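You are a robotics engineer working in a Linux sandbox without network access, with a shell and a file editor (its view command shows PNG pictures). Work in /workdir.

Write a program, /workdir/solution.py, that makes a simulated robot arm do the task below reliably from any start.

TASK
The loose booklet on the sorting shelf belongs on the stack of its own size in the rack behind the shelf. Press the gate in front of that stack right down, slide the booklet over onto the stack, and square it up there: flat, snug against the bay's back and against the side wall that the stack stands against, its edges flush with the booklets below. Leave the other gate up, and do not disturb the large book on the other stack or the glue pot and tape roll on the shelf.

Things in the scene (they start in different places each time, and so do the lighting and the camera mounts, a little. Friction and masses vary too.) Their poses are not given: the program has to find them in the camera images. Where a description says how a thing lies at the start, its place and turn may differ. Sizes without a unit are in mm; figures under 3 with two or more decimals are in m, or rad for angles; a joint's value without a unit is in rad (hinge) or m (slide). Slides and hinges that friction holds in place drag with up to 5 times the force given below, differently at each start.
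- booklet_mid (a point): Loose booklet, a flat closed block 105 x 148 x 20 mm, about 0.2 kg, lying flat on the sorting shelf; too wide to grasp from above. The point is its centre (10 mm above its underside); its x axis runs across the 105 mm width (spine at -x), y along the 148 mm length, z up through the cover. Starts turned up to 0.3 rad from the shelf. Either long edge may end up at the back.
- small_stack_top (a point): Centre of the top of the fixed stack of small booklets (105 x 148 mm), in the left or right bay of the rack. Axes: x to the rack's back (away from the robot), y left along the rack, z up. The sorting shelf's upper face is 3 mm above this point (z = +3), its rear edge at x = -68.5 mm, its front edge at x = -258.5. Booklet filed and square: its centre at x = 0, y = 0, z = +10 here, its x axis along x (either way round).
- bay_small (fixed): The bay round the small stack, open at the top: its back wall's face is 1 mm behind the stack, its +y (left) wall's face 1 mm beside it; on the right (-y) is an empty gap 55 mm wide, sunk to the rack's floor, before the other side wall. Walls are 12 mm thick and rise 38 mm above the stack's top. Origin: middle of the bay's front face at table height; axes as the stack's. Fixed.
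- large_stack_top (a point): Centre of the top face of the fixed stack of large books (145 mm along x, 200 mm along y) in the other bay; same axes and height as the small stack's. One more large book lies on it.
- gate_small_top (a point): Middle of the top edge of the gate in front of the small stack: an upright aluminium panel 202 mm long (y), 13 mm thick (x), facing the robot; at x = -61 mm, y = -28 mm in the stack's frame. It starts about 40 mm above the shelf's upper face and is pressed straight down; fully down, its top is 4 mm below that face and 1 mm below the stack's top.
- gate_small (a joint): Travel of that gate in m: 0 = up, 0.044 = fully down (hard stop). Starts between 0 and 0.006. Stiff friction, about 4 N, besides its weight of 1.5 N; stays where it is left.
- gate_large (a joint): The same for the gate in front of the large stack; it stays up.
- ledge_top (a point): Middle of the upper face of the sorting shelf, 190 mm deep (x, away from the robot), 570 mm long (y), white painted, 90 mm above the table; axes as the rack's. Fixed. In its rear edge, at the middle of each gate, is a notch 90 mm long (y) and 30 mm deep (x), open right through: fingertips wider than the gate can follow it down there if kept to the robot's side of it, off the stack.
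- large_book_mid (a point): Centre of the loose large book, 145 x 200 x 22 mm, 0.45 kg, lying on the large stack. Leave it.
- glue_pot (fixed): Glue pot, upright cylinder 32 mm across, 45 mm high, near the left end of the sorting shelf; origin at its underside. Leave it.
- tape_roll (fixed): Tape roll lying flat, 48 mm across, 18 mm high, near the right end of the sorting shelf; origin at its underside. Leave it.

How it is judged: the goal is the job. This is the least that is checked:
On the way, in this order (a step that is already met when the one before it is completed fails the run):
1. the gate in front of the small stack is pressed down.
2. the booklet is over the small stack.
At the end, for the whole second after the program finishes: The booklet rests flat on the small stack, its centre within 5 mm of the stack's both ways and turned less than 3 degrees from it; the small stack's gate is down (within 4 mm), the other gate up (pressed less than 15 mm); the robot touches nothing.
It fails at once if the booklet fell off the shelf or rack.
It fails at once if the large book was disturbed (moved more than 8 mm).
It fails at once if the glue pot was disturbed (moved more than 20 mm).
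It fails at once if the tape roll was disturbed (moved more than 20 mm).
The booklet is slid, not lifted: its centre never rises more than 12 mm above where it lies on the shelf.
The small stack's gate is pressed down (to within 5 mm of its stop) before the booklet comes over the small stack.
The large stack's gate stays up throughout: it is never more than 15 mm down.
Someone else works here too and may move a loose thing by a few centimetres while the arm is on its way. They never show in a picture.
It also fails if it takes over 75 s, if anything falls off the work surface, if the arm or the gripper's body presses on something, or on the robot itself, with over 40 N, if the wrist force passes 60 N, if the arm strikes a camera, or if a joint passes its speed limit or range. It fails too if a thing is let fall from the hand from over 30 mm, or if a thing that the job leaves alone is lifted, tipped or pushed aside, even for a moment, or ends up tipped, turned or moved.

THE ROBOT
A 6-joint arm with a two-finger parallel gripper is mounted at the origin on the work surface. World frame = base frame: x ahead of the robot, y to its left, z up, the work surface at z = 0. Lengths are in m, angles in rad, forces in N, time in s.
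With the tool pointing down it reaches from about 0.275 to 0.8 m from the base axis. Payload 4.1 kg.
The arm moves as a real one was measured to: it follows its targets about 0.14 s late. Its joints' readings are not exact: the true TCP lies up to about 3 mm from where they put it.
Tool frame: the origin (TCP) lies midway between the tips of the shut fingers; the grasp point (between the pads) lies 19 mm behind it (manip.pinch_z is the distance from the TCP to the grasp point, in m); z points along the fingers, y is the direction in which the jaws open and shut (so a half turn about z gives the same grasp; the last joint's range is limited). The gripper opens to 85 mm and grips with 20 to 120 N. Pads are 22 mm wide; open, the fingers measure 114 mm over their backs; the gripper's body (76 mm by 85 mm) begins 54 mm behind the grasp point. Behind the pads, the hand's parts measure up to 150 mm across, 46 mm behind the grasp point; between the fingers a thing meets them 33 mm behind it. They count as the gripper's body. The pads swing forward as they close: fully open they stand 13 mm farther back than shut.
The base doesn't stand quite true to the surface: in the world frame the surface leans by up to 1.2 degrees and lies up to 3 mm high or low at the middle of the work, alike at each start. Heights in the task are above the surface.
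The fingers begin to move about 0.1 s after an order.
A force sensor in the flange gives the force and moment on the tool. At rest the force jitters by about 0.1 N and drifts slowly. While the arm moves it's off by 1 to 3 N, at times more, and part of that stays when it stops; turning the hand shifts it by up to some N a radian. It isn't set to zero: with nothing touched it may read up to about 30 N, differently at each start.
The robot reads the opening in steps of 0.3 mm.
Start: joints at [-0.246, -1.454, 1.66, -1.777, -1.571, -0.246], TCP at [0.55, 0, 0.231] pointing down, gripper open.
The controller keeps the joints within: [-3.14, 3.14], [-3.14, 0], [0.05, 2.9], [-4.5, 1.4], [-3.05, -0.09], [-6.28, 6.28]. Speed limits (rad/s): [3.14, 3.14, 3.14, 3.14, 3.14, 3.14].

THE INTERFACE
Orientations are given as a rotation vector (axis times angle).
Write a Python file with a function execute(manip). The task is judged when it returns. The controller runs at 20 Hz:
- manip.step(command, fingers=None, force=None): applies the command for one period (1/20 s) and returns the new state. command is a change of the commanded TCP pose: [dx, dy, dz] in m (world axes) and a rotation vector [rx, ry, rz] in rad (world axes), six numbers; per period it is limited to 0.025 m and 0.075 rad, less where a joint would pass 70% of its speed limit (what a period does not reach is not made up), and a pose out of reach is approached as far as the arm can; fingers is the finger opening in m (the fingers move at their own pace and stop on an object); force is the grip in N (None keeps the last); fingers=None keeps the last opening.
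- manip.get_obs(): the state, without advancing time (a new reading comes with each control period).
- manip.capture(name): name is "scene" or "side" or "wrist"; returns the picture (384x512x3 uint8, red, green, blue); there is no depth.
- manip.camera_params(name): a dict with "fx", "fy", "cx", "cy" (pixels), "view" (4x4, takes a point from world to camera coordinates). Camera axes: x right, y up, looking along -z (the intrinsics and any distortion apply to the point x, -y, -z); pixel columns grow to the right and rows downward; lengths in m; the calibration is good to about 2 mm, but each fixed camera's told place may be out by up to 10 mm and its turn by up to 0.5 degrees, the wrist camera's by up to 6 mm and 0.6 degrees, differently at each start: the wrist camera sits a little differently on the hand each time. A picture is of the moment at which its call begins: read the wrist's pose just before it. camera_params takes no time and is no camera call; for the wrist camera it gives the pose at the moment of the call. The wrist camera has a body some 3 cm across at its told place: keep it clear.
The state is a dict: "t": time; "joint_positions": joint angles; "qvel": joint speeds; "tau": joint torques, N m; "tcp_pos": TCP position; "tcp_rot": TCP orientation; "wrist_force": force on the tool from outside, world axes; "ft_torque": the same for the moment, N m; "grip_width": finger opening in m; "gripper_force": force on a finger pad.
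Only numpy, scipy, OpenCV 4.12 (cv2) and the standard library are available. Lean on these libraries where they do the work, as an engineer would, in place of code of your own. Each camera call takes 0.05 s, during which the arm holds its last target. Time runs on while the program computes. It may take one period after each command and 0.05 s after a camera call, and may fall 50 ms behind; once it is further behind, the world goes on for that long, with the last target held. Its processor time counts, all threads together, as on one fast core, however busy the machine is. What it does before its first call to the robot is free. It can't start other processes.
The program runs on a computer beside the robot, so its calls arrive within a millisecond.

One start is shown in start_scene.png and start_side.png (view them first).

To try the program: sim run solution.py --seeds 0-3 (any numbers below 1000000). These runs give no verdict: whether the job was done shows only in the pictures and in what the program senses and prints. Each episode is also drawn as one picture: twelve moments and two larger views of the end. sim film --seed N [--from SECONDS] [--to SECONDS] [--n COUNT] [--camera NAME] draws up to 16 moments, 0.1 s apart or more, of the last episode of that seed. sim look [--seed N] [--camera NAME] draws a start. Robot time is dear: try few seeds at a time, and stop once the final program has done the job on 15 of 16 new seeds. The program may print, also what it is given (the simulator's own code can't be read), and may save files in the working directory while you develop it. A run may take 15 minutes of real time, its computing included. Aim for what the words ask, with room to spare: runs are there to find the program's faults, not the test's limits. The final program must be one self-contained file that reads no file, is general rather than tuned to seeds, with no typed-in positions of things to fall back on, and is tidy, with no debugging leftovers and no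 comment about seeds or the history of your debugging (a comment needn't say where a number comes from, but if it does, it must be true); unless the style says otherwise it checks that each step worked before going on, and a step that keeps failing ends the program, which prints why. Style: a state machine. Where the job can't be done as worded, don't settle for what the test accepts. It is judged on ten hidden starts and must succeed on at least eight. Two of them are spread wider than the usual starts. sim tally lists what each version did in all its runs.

View /workdir/start_scene.png

View /workdir/start_side.png

```bash
cd /workdir; ls -la; sim --help; nproc; python3 -c "import cv2, scipy; print(cv2.__version__, scipy.__version__)"
```

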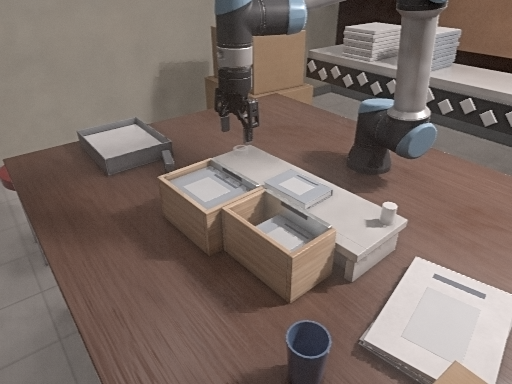

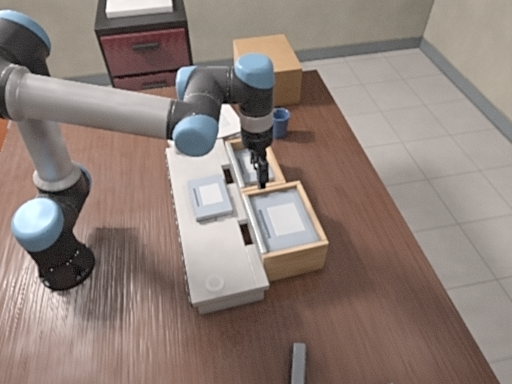

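```text
total 548
drwxr-xr-x  3 agent agent   4096 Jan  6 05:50 .
drwxr-xr-x 23 root  root    4096 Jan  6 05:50 ..
drwxr-xr-x  2 agent agent   4096 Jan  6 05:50 pics
-rw-r--r--  1 agent agent 267349 Jan  1  1970 start_scene.png
-rw-r--r--  1 agent agent 276526 Jan  1  1970 start_side.png
usage: sim [-h] {run,look,film,tally} ...

positional arguments:
  {run,look,film,tally}

options:
  -h, --help            show this help message and exit
4
4.12.0 1.16.1
```

```bash
cd /workdir; for c in run look film tally; do sim $c --help; done; for s in 0 1 2 3; do sim look --seed $s; done; sim look --seed 0 --camera wrist; ls pics
```

```text
usage: sim run [-h] [--seeds SEEDS] [--film] program

positional arguments:
  program

options:
  -h, --help     show this help message and exit
  --seeds SEEDS
  --film
usage: sim look [-h] [--seed SEED] [--camera CAMERA]

options:
  -h, --help       show this help message and exit
  --seed SEED
  --camera CAMERA
usage: sim film [-h] [--seed SEED] [--from START] [--to STOP] [--n N]
                [--camera CAMERA]

options:
  -h, --help       show this help message and exit
  --seed SEED
  --from START
  --to STOP
  --n N
  --camera CAMERA
usage: sim tally [-h] [program]

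positional arguments:
  program

options:
  -h, --help  show this help message and exit
picture: /workdir/pics/look_1.png
picture: /workdir/pics/look_2.png
picture: /workdir/pics/look_3.png
picture: /workdir/pics/look_4.png
picture: /workdir/pics/look_5.png
look_1.png
look_2.png
look_3.png
look_4.png
look_5.png
```

View /workdir/pics/look_1.png

View /workdir/pics/look_2.png

View /workdir/pics/look_3.png

View /workdir/pics/look_4.png

View /workdir/pics/look_5.png

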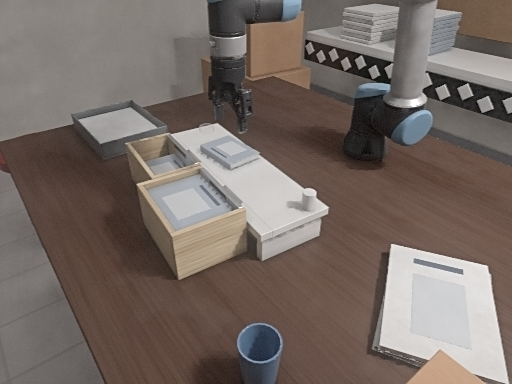

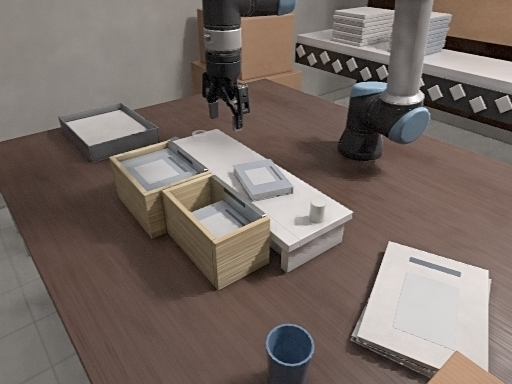

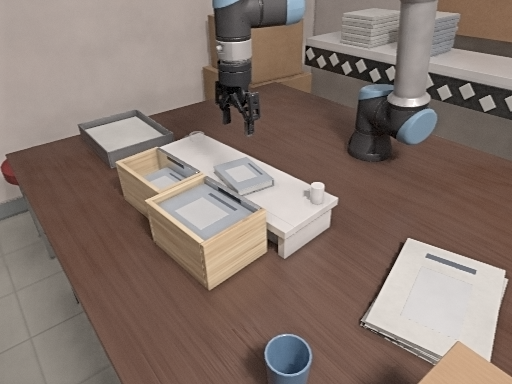

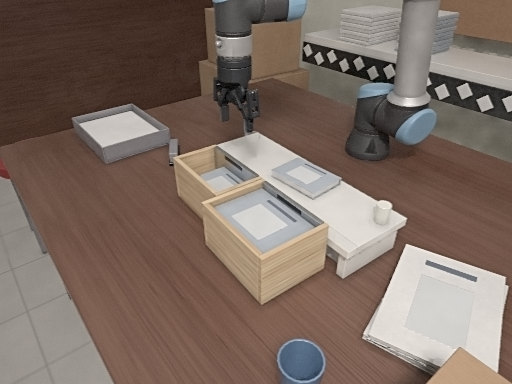

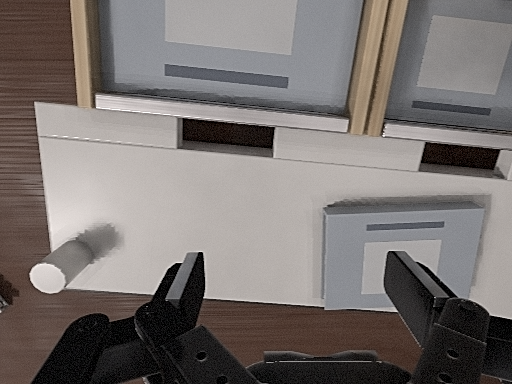

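```bash
cd /workdir; mkdir -p data; cat > probe.py <<'E'
import numpy as np, cv2, pickle, time
from scipy.spatial.transform import Rotation as R
def execute(m):
    np.set_printoptions(precision=4,suppress=True)
    o=m.get_obs(); print(o); print(m.pinch_z, [a for a in dir(m) if not a.startswith('_')])
    for n in ('scene','side','wrist'):
        p=m.camera_params(n); print(n,p); print(np.linalg.inv(p['view']))
    T=np.eye(4);T[:3,:3]=R.from_rotvec(o['tcp_rot']).as_matrix();T[:3,3]=o['tcp_pos']
    print(T);print(np.linalg.inv(T)@np.linalg.inv(p['view']))
E
sim run probe.py --seeds 0
```

```text
seed 0: ran (1.3 s)
  peaks (forces smoothed over 0.04 s; joint_speed as a share of its limit): {'wrist_N': 0.02, 'joint_speed': 0.0}
  printed:
    {'t': 0.0, 'joint_positions': array([-0.2461, -1.4535,  1.66  , -1.7773, -1.5708, -0.2461]), 'qvel': array([ 0.0023, -0.0009, -0.0042, -0.0014, -0.0028, -0.0003]), 'tau': array([ -0.259 , -28.0534, -22.6771,  -2.539 ,  -0.0207,   0.0081]), 'tcp_pos': array([0.55  , 0.    , 0.2313]), 'tcp_rot': array([ 3.1416,  0.    , -0.    ]), 'wrist_force': array([  3.405 ,   6.1422, -10.2625]), 'ft_torque': array([ 0.114 , -0.0883, -0.0142]), 'gripper_force': 0.0, 'grip_width': 0.08552599999999999}
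    0.0187 ['Unreachable', 'camera_params', 'capture', 'get_obs', 'pinch_z', 'step']
    scene {'fx': 381.4140940218924, 'fy': 381.4140940218924, 'cx': 255.76108238032342, 'cy': 188.48075981116764, 'view': array([[-0.7889,  0.6143,  0.0132,  0.3664],
           [-0.3378, -0.4516,  0.8258,  0.1263],
           [ 0.5133,  0.6471,  0.5638, -1.3244],
           [ 0.    ,  0.    ,  0.    ,  1.    ]])}
    [[-0.7889 -0.3378  0.5133  1.0115]
     [ 0.6143 -0.4516  0.6471  0.689 ]
     [ 0.0132  0.8258  0.5638  0.6376]
     [ 0.      0.      0.      1.    ]]
    side {'fx': 396.82925271372847, 'fy': 396.82925271372847, 'cx': 248.68858815765924, 'cy': 191.92648484906152, 'view': array([[ 0.9883, -0.1526,  0.0065, -0.5184],
           [ 0.107 ,  0.7217,  0.6839, -0.1626],
           [-0.109 , -0.6752,  0.7296, -1.1159],
           [ 0.    ,  0.    ,  0.    ,  1.    ]])}
    [[ 0.9883  0.107  -0.109   0.4081]
     [-0.1526  0.7217 -0.6752 -0.7151]
     [ 0.0065  0.6839  0.7296  0.9287]
     [ 0.      0.      0.      1.    ]]
    wrist {'fx': 304.61020942889843, 'fy': 304.61020942889843, 'cx': 261.94270350871864, 'cy': 190.54600234948447, 'view': array([[ 0.0008, -1.    , -0.0008,  0.0136],
           [ 0.9571,  0.001 , -0.2898, -0.4894],
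           [ 0.2898, -0.0005,  0.9571, -0.5386],
           [ 0.    ,  0.    ,  0.    ,  1.    ]])}
    [[ 0.0008  0.9571  0.2898  0.6245]
     [-1.      0.001  -0.0005  0.0138]
     [-0.0008 -0.2898  0.9571  0.3736]
     [ 0.      0.      0.      1.    ]]
    [[ 1.      0.     -0.      0.55  ]
     [ 0.     -1.     -0.      0.    ]
     [-0.      0.     -1.      0.2313]
     [ 0.      0.      0.      1.    ]]
    [[ 0.0008  0.9571  0.2898  0.0745]
     [ 1.     -0.0009  0.0005 -0.0138]
     [ 0.0008  0.2898 -0.9571 -0.1423]
     [ 0.      0.      0.      1.    ]]
1 run
```

```bash
cd /workdir; cat > probe.py <<'E'
import numpy as np, cv2, pickle, time, glob
from scipy.spatial.transform import Rotation as R
def execute(m):
    o=m.get_obs(); cur=[o['tcp_pos'].copy(),R.from_rotvec(o['tcp_rot'])]
    out=[]
    def snap(n):
        o=m.get_obs();p=m.camera_params(n);out.append((n,o,p,m.capture(n)))
    def go(p,yaw=0,tilt=0):
        r=R.from_euler('z',yaw)*R.from_euler('y',tilt)*R.from_rotvec([np.pi,0,0])
        d=np.array(p)-cur[0]; w=(r*cur[1].inv()).as_rotvec()
        n=int(max(np.linalg.norm(d)/.012,np.linalg.norm(w)/.04))+5
        s=np.diff((1-np.cos(np.linspace(0,np.pi,n+1)))/2)
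        for k in s: m.step(np.r_[d*k,w*k],fingers=0)
        cur[:]=[np.array(p),r]
        for i in range(10): m.step(np.zeros(6))
    snap('scene');snap('side');snap('wrist')
    for p,y,t in [((.55,0,.40),0,0),((.50,0,.40),0,-.29),((.5,.13,.28),0,-.29),((.5,-.13,.28),0,-.29),((.56,-.13,.25),0,0),((.56,.13,.25),0,0)]:
        go(p,y,t);snap('wrist')
    snap('scene');snap('side')
    pickle.dump(out,open('data/s%d.pkl'%len(glob.glob('data/s*.pkl')),'wb'))
E
for s in 0 1 2 3; do sim run probe.py --seeds $s; done
cat > mont.py <<'E'
import pickle,sys,cv2,numpy as np
d=pickle.load(open(sys.argv[1],'rb'))
ims=[x[3] for x in d if x[0]=='wrist'][1:7]
cv2.imwrite('m.png',np.vstack([np.hstack(ims[:3]),np.hstack(ims[3:])])[...,::-1])
E
python3 mont.py data/s0.pkl; cp m.png m0.png; python3 mont.py data/s1.pkl
```

View /workdir/m0.png

View /workdir/m.png

```text
seed 0: ran (10.55 s)
  peaks (forces smoothed over 0.04 s; joint_speed as a share of its limit): {'wrist_N': 1.33, 'joint_speed': 0.31}
seed 0 drawn, picture: /workdir/pics/film_2_0.png
1 run
seed 1: ran (10.55 s)
  peaks (forces smoothed over 0.04 s; joint_speed as a share of its limit): {'wrist_N': 1.32, 'joint_speed': 0.31}
seed 1 drawn, picture: /workdir/pics/film_3_1.png
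1 run
seed 2: ran (10.55 s)
  peaks (forces smoothed over 0.04 s; joint_speed as a share of its limit): {'wrist_N': 1.33, 'joint_speed': 0.31}
seed 2 drawn, picture: /workdir/pics/film_4_2.png
1 run
seed 3: ran (10.55 s)
  peaks (forces smoothed over 0.04 s; joint_speed as a share of its limit): {'wrist_N': 1.33, 'joint_speed': 0.31}
seed 3 drawn, picture: /workdir/pics/film_5_3.png
1 run
```

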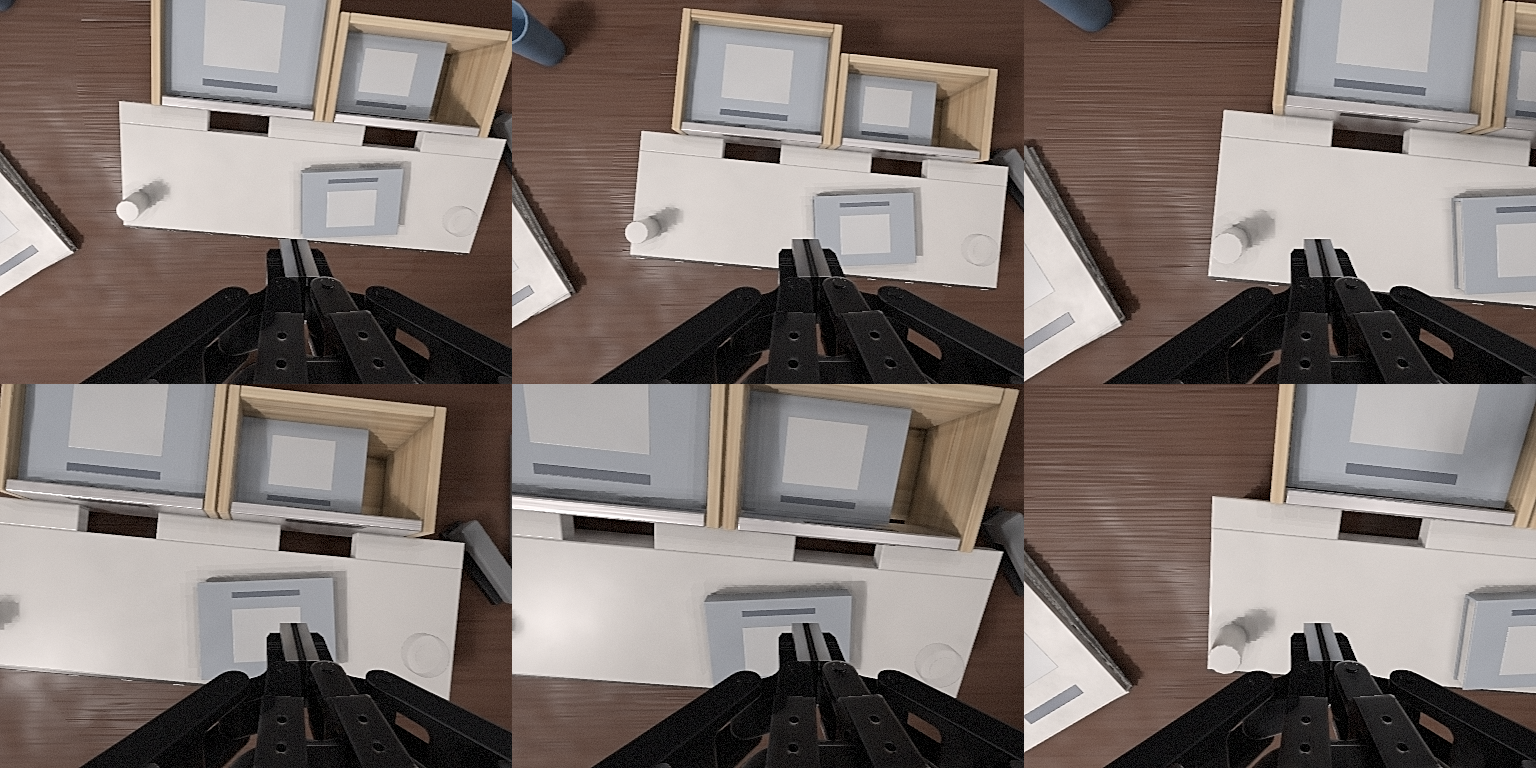

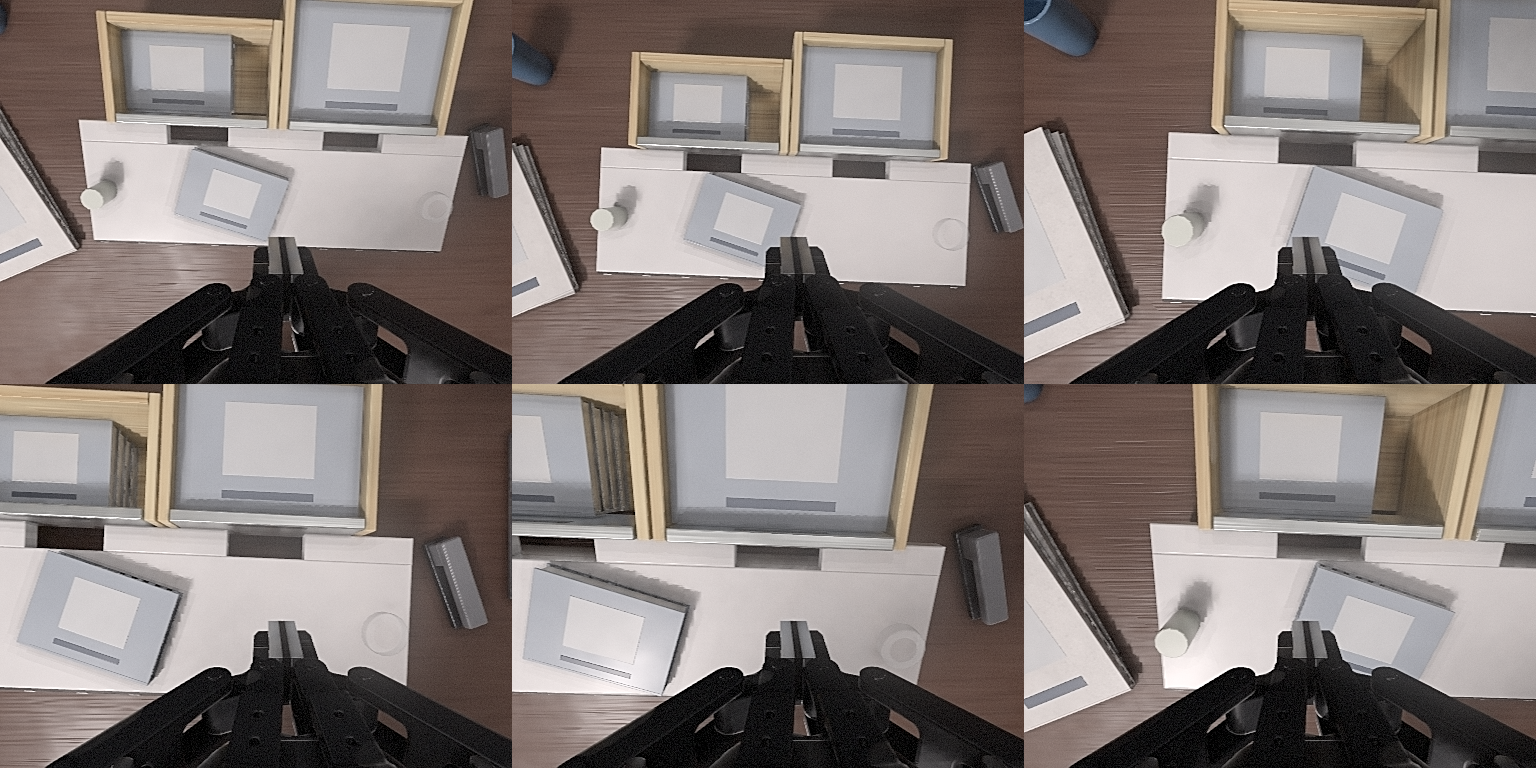

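```bash
cd /workdir; python3 mont.py data/s2.pkl; cp m.png m0.png; python3 mont.py data/s3.pkl
```

View /workdir/m0.png

View /workdir/m.png

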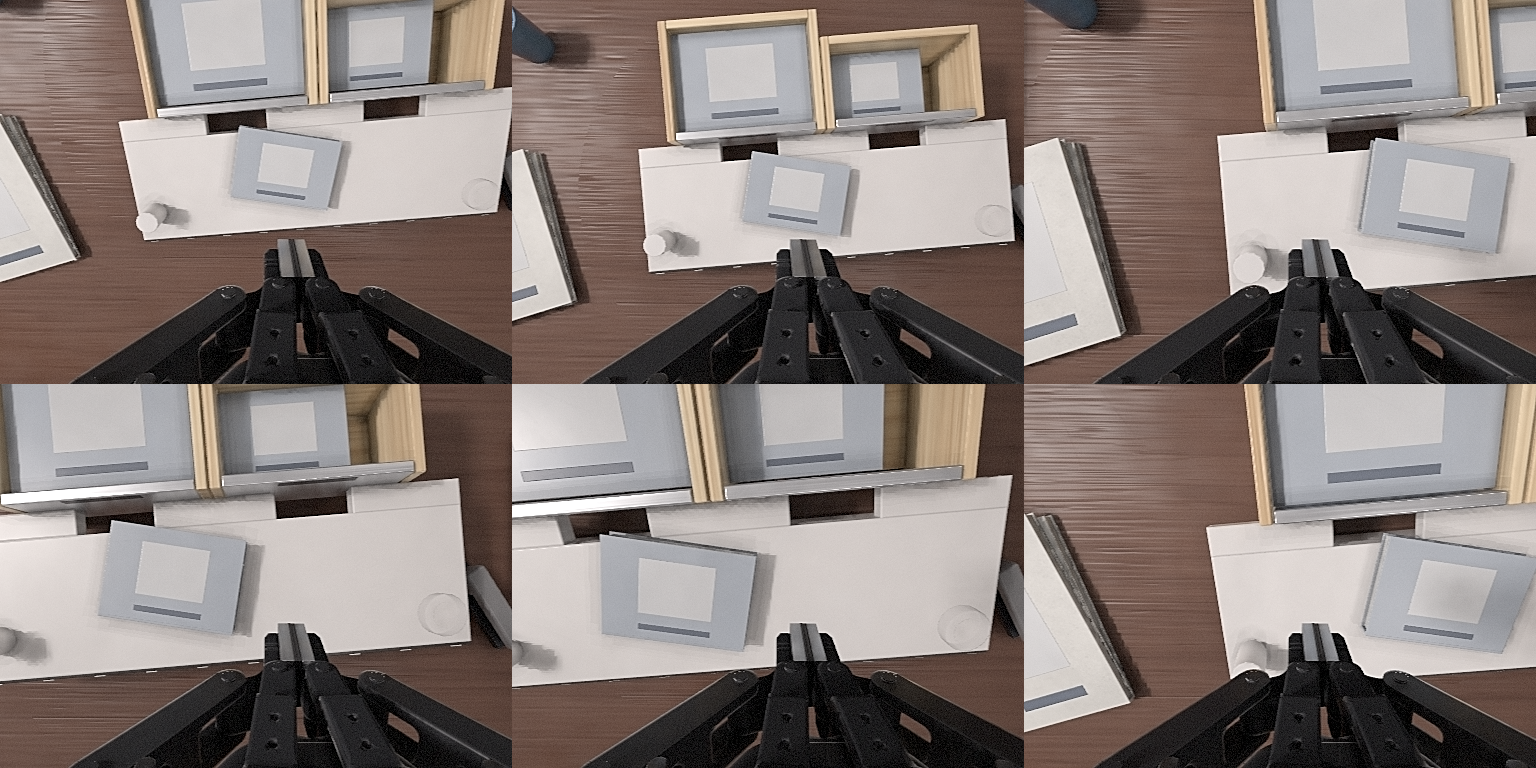

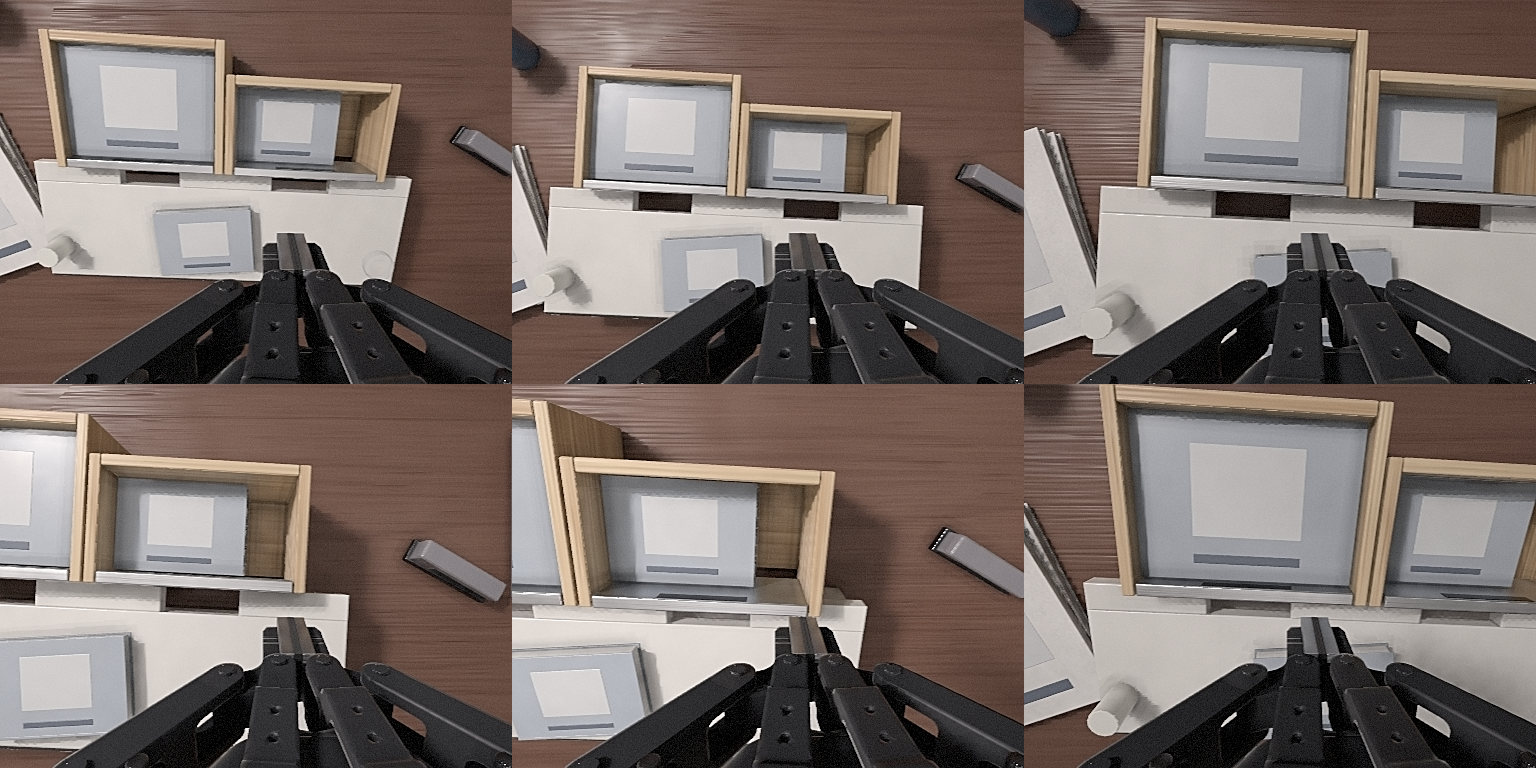

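```bash
cd /workdir; cat > ortho.py <<'E'
import pickle,sys,cv2,numpy as np
def ortho(img,p,z,x0,x1,y0,y1,res):
    K=np.array([[p['fx'],0,p['cx']],[0,p['fy'],p['cy']],[0,0,1]])@np.diag([1,-1,-1])@p['view'][:3]
    A=np.array([[0,-res,x1],[-res,0,y1],[0,0,z],[0,0,1]])
    return cv2.warpPerspective(img,K@A,(int((y1-y0)/res),int((x1-x0)/res)),flags=cv2.WARP_INVERSE_MAP|cv2.INTER_CUBIC)
if __name__=='__main__':
    a=[]
    for s in (1,3):
        d=pickle.load(open(f'data/s{s}.pkl','rb'))
        n,o,p,im=d[4]
        a.append(np.hstack([ortho(im,p,z,.35,.85,-.35,.4,.001) for z in(.09,.125)]))
    cv2.imwrite('m.png',np.vstack(a)[...,::-1])
E
python3 ortho.py
```

View /workdir/m.png

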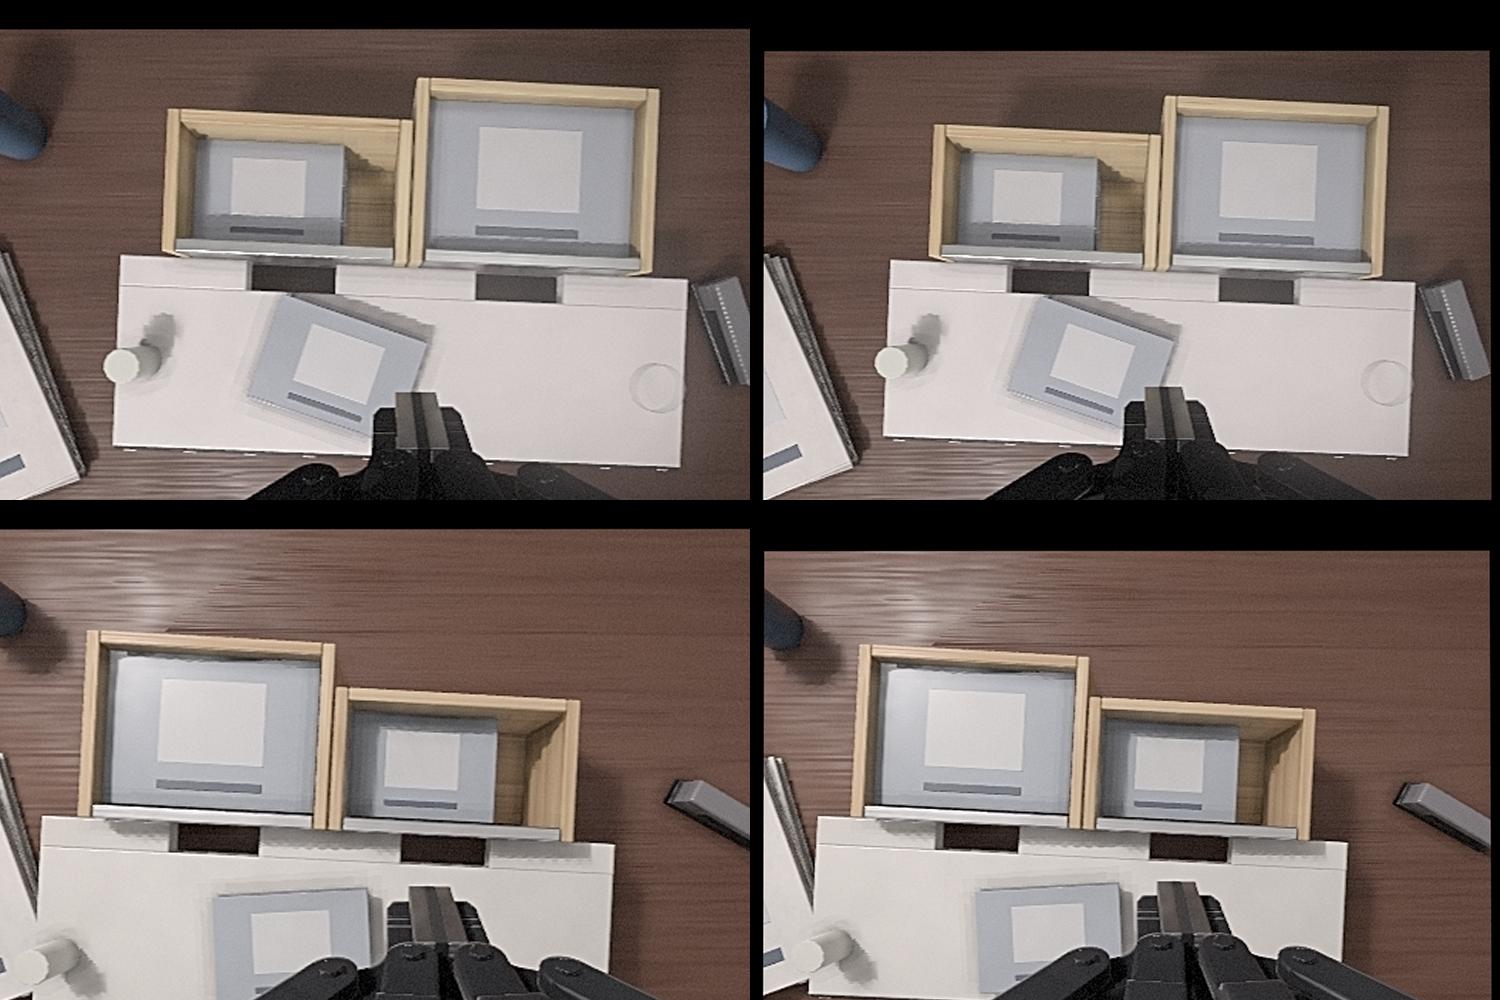

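```bash
cd /workdir; cat > vis.py <<'E'
import cv2
import numpy as np
from scipy.ndimage import map_coordinates
from scipy.optimize import least_squares
from scipy.spatial.transform import Rotation as Rot

MM = 1e-3
SHELF_HEIGHT = 90 * MM
SHELF_HALF = np.array([95, 285]) * MM
BAY_Y = 115.5 * MM
STACK_IN_BAY = np.array([163.5, 27.5, -3]) * MM
BOOK_HALF = np.array([52.5, 74]) * MM
BOOK_THICK = 20 * MM
LABEL = np.array([-23.5, 34.5, -37, 37]) * MM
STRIPE = np.array([-41, -33, -37, 37]) * MM

def pose(pos=(0, 0, 0), rotvec=(0, 0, 0)):
    T = np.eye(4)
    T[:3, :3] = Rot.from_rotvec(rotvec).as_matrix()
    T[:3, 3] = pos
    return T

def apply(T, points):
    return np.asarray(points) @ T[:3, :3].T + T[:3, 3]

class View:
    def __init__(self, image, params):
        self.image = image
        self.told = params["view"]
        self.K = np.array([[params["fx"], 0, params["cx"]], [0, params["fy"], params["cy"]], [0, 0, 1]]) @ np.diag([1., -1, -1])
        self.grey = cv2.GaussianBlur(cv2.cvtColor(image, cv2.COLOR_RGB2GRAY).astype(np.float32), (0, 0), 0.7)
        dark = cv2.morphologyEx((self.grey < 45).astype(np.uint8), cv2.MORPH_CLOSE, np.ones((9, 9)))
        hand = np.zeros(self.grey.shape, np.uint8)
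        cv2.fillPoly(hand, [np.array([(20,384),(215,272),(243,272),(250,222),(332,222),(342,272),(385,272),(512,320),(512,384)])], 1)
        self.clear = 1 - hand

    def matrix(self, frame, mount):
        return self.K @ (mount @ self.told @ frame)[:3]

    def project(self, points, frame, mount):
        P = self.matrix(frame, mount)
        h = points @ P[:, :3].T + P[:, 3]
        return h[:, :2] / h[:, 2:]

    def plan(self, frame, mount, half, res):
        size = np.round(2 * np.asarray(half) / res).astype(int) + 1
        A = np.array([[res, 0, -half[0]], [0, res, -half[1]], [0, 0, 0], [0, 0, 1]])
        H = self.matrix(frame, mount) @ A
        warp = lambda im: cv2.warpPerspective(im, H, tuple(size), flags=cv2.WARP_INVERSE_MAP | cv2.INTER_LINEAR)
        return warp(self.image).astype(np.float32), warp(self.clear).astype(np.float32)

def box_edges(box, z, sides="fblr", sign=1, solid=True, step=6*MM):
    """rows: point(3), outward normal(3), sign, solid"""
    x0, x1, y0, y1 = box
    table = {"f": ((x0, y0), (x0, y1), (-1, 0)), "b": ((x1, y0), (x1, y1), (1, 0)),
             "r": ((x0, y0), (x1, y0), (0, -1)), "l": ((x0, y1), (x1, y1), (0, 1))}
    rows = []
    for s in sides:
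        a, b, n = map(np.array, table[s])
        count = max(int(np.linalg.norm(b - a) / step), 2)
        for t in np.linspace(0, 1, count + 2)[1:-1]:
            rows.append([*(a + t * (b - a)), z, *n, 0, sign, solid])
    return np.array(rows)

def match_edges(view, edges, frame, mount, reach, contrast=4):
    eye = np.linalg.inv(mount @ view.told @ frame)[:3, 3]
    facing = np.sum((eye - edges[:, :3]) * edges[:, 3:6], 1) > -0.01
    idx = np.flatnonzero(~(facing & (edges[:, 7] > 0)))
    edges = edges[idx]
    p = view.project(edges[:, :3], frame, mount)
    along = view.project(edges[:, :3] + MM * np.cross(edges[:, 3:6], [0, 0, 1]), frame, mount) - p
    out = view.project(edges[:, :3] + MM * edges[:, 3:6], frame, mount) - p
    n = along[:, ::-1] * [1, -1] / np.linalg.norm(along, axis=1)[:, None]
    n *= np.sign(np.sum(n * out, 1))[:, None]
    s = np.arange(-reach - 1, reach + 1.1, 0.5)
    q = p[:, None] + s[None, :, None] * n[:, None]
    at = [q[..., 1], q[..., 0]]
    slope = -np.gradient(map_coordinates(view.grey, at, order=1), 0.5, axis=1) * edges[:, 6:7]
    k = np.argmax(slope[:, 1:-1], 1) + 1
    a, b, c = (slope[np.arange(len(k)), k + d] for d in (-1, 0, 1))
    seen = map_coordinates(view.clear, at, order=0).all(1)
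    ok = seen & (b > contrast) & (b >= a) & (b >= c)
    shift = s[k] + 0.25 * (a - c) / np.minimum(a - 2 * b + c, -1e-6)
    return edges[ok, :3], (p + shift[:, None] * n)[ok], n[ok], idx[ok]

def rack_edges(side, groups=False):
    sx, sy = SHELF_HALF
    st = STACK_IN_BAY + [0, side * BAY_Y, 0]
    g = {}
    for s in "flr": g['shelf'+s] = box_edges((-sx, sx, -sy, sy), 0, s)
    for e in (1,-1):
        g['rear%d'%e] = box_edges((-sx, sx, *sorted((e*.25, e*sy))), 0, "b")
        g['notch%d'%e] = box_edges((-sx, sx-30*MM, e*BAY_Y-45*MM, e*BAY_Y+45*MM), 0, "b")
    for nm,y,back in (('S',side*BAY_Y,229*MM),('L',-side*BAY_Y,271*MM)):
        box=(110*MM,back,y-114.5*MM,y+114.5*MM)
        for s in ('b','l' if y>0 else 'r'): g[nm+s]=box_edges(box,35*MM,s)
    for s in "fblr": g['label'+s]=box_edges(LABEL+st[[0,0,1,1]],st[2],s,solid=False)
    for s in "fb": g['stripe'+s]=box_edges(STRIPE+st[[0,0,1,1]],st[2],s,sign=-1,solid=False)
    return g if groups else np.vstack(list(g.values()))

def paint(shape, res, yaw, boxes):
    y, x = (np.indices(shape) - (np.array(shape)[:, None, None] - 1) / 2) * res
    u, v = x * np.cos(yaw) + y * np.sin(yaw), y * np.cos(yaw) - x * np.sin(yaw)
    im = np.zeros(shape, np.float32)
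    for (x0, x1, y0, y1), value in boxes:
        im[(u >= x0) & (u <= x1) & (v >= y0) & (v <= y1)] = value
    return im

def search(evidence, res, half, boxes, yaws):
    shape = tuple(2 * int(h / res) + 1 for h in half[::-1])
    padded = np.pad(evidence, [(n // 2, n // 2) for n in shape])
    best = (-np.inf,)
    for yaw in yaws:
        template = paint(shape, res, yaw, boxes)
        _, score, _, at = cv2.minMaxLoc(cv2.matchTemplate(padded, template, cv2.TM_CCORR))
        best = max(best, (score / np.abs(template).sum(), *((at - (np.array(evidence.shape[::-1]) - 1) / 2) * res), yaw))
    return best

def rough_rack(view):
    res = 4 * MM
    centre = pose((0.55, 0, SHELF_HEIGHT))
    im, clear = view.plan(centre, np.eye(4), (0.3, 0.4), res)
    pale = im.min(2)
    level = cv2.threshold(pale[clear > 0].astype(np.uint8), 0, 1, cv2.THRESH_OTSU)[0]
    white = (pale > level) & (im[..., 0] - im[..., 2] < 0.15 * im[..., 0])
    sx, sy = SHELF_HALF; rim = 20 * MM
    boxes = [((-sx - rim, sx + rim, -sy - rim, sy + rim), -2), ((-sx, sx, -sy, sy), 1), ((sx-10*MM, sx + rim, -.22, .22), 0)]
    boxes += [((sx - 30 * MM, sx-10*MM, y - 45 * MM, y + 45 * MM), -2) for y in (BAY_Y, -BAY_Y)]
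    score, x, y, yaw = search((2 * white.astype(np.float32) - 1) * clear, res, (0.26, 0.34), boxes, np.arange(-0.5, 0.51, 0.025))
    return centre @ pose((x, y, 0), (0, 0, yaw)), score

def small_side(view, rack):
    share=[]
    for side in (1,-1):
        im, clear = view.plan(rack @ pose((190*MM, side*BAY_Y-.075, 0)), np.eye(4), (0.02, 0.02), 2*MM)
        im2, clear = view.plan(rack @ pose((245*MM, side*BAY_Y, 20*MM)), np.eye(4), (0.02, 0.08), 2*MM)
        share.append(im2.min(2).mean())
    return (1 if share[0]<share[1] else -1), share

def fit_rack(views, edges, rack, mount, reaches):
    spread = np.array([1,1,1,.02,.02,1, 4*MM,4*MM,4*MM,.007,.007,.007])
    x = np.zeros(12)
    unpack = lambda x: (rack @ pose(x[:3], x[3:6]), pose(x[6:9], x[9:]) @ mount)
    for reach in reaches:
        found = [match_edges(v, edges, *unpack(x), reach) for v in views]
        def residual(x):
            frames = unpack(x)
            r = [np.sum((v.project(p, *frames) - q) * n, 1) for v, (p, q, n, _) in zip(views, found)]
            return np.concatenate(r + [x / spread])
        fit = least_squares(residual, x, loss="cauchy", f_scale=max(reach / 5, .5), x_scale=0.01, max_nfev=15)
        x = fit.x
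    return *unpack(x), fit.fun[:-12], found
E
cat > t1.py <<'E'
from vis import *
import pickle,time,glob,sys
np.set_printoptions(precision=2,suppress=True,linewidth=200)
for f in sorted(glob.glob('data/s*.pkl')):
    d=pickle.load(open(f,'rb'))
    V=[View(x[3],x[2]) for x in d if x[0]=='wrist'][1:]
    t=time.process_time()
    rack,sc=rough_rack(V[1]); side,sh=small_side(V[1],rack)
    print(f,sc,side,sh,rack[:3,3]*1e3,time.process_time()-t)
    G=rack_edges(side,True);E=rack_edges(side)
    rack,mount,r,found=fit_rack(V,E,rack,np.eye(4),(10,6,3,3))
    print(rack[:3,3]*1e3,np.degrees(Rot.from_matrix(rack[:3,:3]).as_rotvec()),mount[:3,3]*1e3,np.degrees(Rot.from_matrix(mount[:3,:3]).as_rotvec()),len(r),np.median(abs(r)),time.process_time()-t)
    lab=np.concatenate([[k]*len(v) for k,v in G.items()])[np.concatenate([x[3] for x in found])]
    print({k:(int((lab==k).sum()),round(float(-np.median(r[lab==k])),2)) for k in G if (lab==k).any()})
    ims=[]
    for v,(p,q,n,_) in zip(V,found):
        im=v.image.copy()
        for a in v.project(E[:,:3],rack,mount): cv2.circle(im,tuple(np.round(a).astype(int)),0,(255,0,0))
        for a in q: cv2.circle(im,tuple(np.round(a).astype(int)),0,(0,255,0))
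        ims.append(im)
    cv2.imwrite('m.png',np.vstack([np.hstack(ims[:3]),np.hstack(ims[3:6])])[...,::-1])
E
python3 t1.py
```

View /workdir/m.png

```text
data/s0.pkl 0.7709805 -1 [np.float32(156.4127), np.float32(66.789536)] [498. -56.  90.] 0.07497048400000006
[505.4  -61.46  87.58] [ 0.76  0.36 -5.6 ] [ 0.   -3.67 -0.13] [-0.34  0.37  0.2 ] 1080 0.34488680138466643 0.293599666
{'shelff': (193, 0.0), 'shelfl': (116, 0.05), 'shelfr': (115, 0.04), 'rear1': (10, 0.18), 'notch1': (45, -0.03), 'rear-1': (10, -0.0), 'notch-1': (31, -0.13), 'Sb': (107, -0.04), 'Sr': (69, -0.27), 'Lb': (38, -0.98), 'Ll': (58, -0.45), 'labelf': (52, -0.93), 'labelb': (51, 0.53), 'labell': (45, -0.15), 'labelr': (36, 0.02), 'stripef': (52, -0.08), 'stripeb': (52, -1.16)}
data/s1.pkl 0.74055177 1 [np.float32(80.79365), np.float32(147.82599)] [490.   0.  90.] 0.1126552300000001
[493.32  -4.84  87.82] [ 0.88  0.16 -2.63] [-0.   -1.23 -0.7 ] [-0.47  0.27  0.17] 1171 0.3710131744089791 0.319037424
{'shelff': (169, -0.1), 'shelfl': (113, 0.22), 'shelfr': (109, 0.63), 'rear1': (10, -0.45), 'notch1': (45, -0.17), 'rear-1': (10, 0.5), 'notch-1': (42, 0.01), 'Sb': (107, -0.16), 'Sl': (73, -0.17), 'Lb': (38, -0.51), 'Lr': (94, -0.55), 'labelf': (66, -0.63), 'labelb': (64, 0.43), 'labell': (45, 0.04), 'labelr': (54, -0.32), 'stripef': (65, -0.08), 'stripeb': (67, -1.39)}
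data/s2.pkl 0.82511157 -1 [np.float32(154.80893), np.float32(92.94239)] [522. -64.  90.] 0.13860457800000026
[529.01 -66.77  86.88] [0.63 0.52 5.16] [-0.   -5.   -1.96] [-0.12 -0.23 -0.34] 1076 0.29641466372597614 0.4343816100000004
{'shelff': (285, -0.0), 'shelfl': (110, 0.15), 'shelfr': (112, -0.02), 'rear1': (10, 0.07), 'notch1': (23, 0.07), 'rear-1': (10, 0.16), 'notch-1': (31, 0.04), 'Sb': (38, 0.05), 'Sr': (54, -0.22), 'Lb': (38, -0.7), 'Ll': (82, -0.47), 'labelf': (54, -1.17), 'labelb': (43, 0.97), 'labell': (44, 0.07), 'labelr': (34, 0.1), 'stripef': (54, 0.03), 'stripeb': (54, -1.16)}
data/s3.pkl 0.5139409 -1 [np.float32(161.33275), np.float32(87.699)] [426.  76.  90.] 0.10400618599999989
[427.53  73.14  89.71] [ 0.16  0.49 -2.83] [ 0.   -0.04  0.71] [-0.31  0.21  0.03] 1158 0.4502243378171037 0.46249113899999994
{'shelff': (85, -0.16), 'shelfl': (73, 1.0), 'shelfr': (65, 0.12), 'Sb': (202, 0.02), 'Sr': (76, -0.1), 'Lb': (158, -0.59), 'Ll': (104, -0.75), 'labelf': (72, -1.42), 'labelb': (71, 1.09), 'labell': (54, -0.56), 'labelr': (54, 0.45), 'stripef': (72, -0.1), 'stripeb': (72, -1.17)}
```

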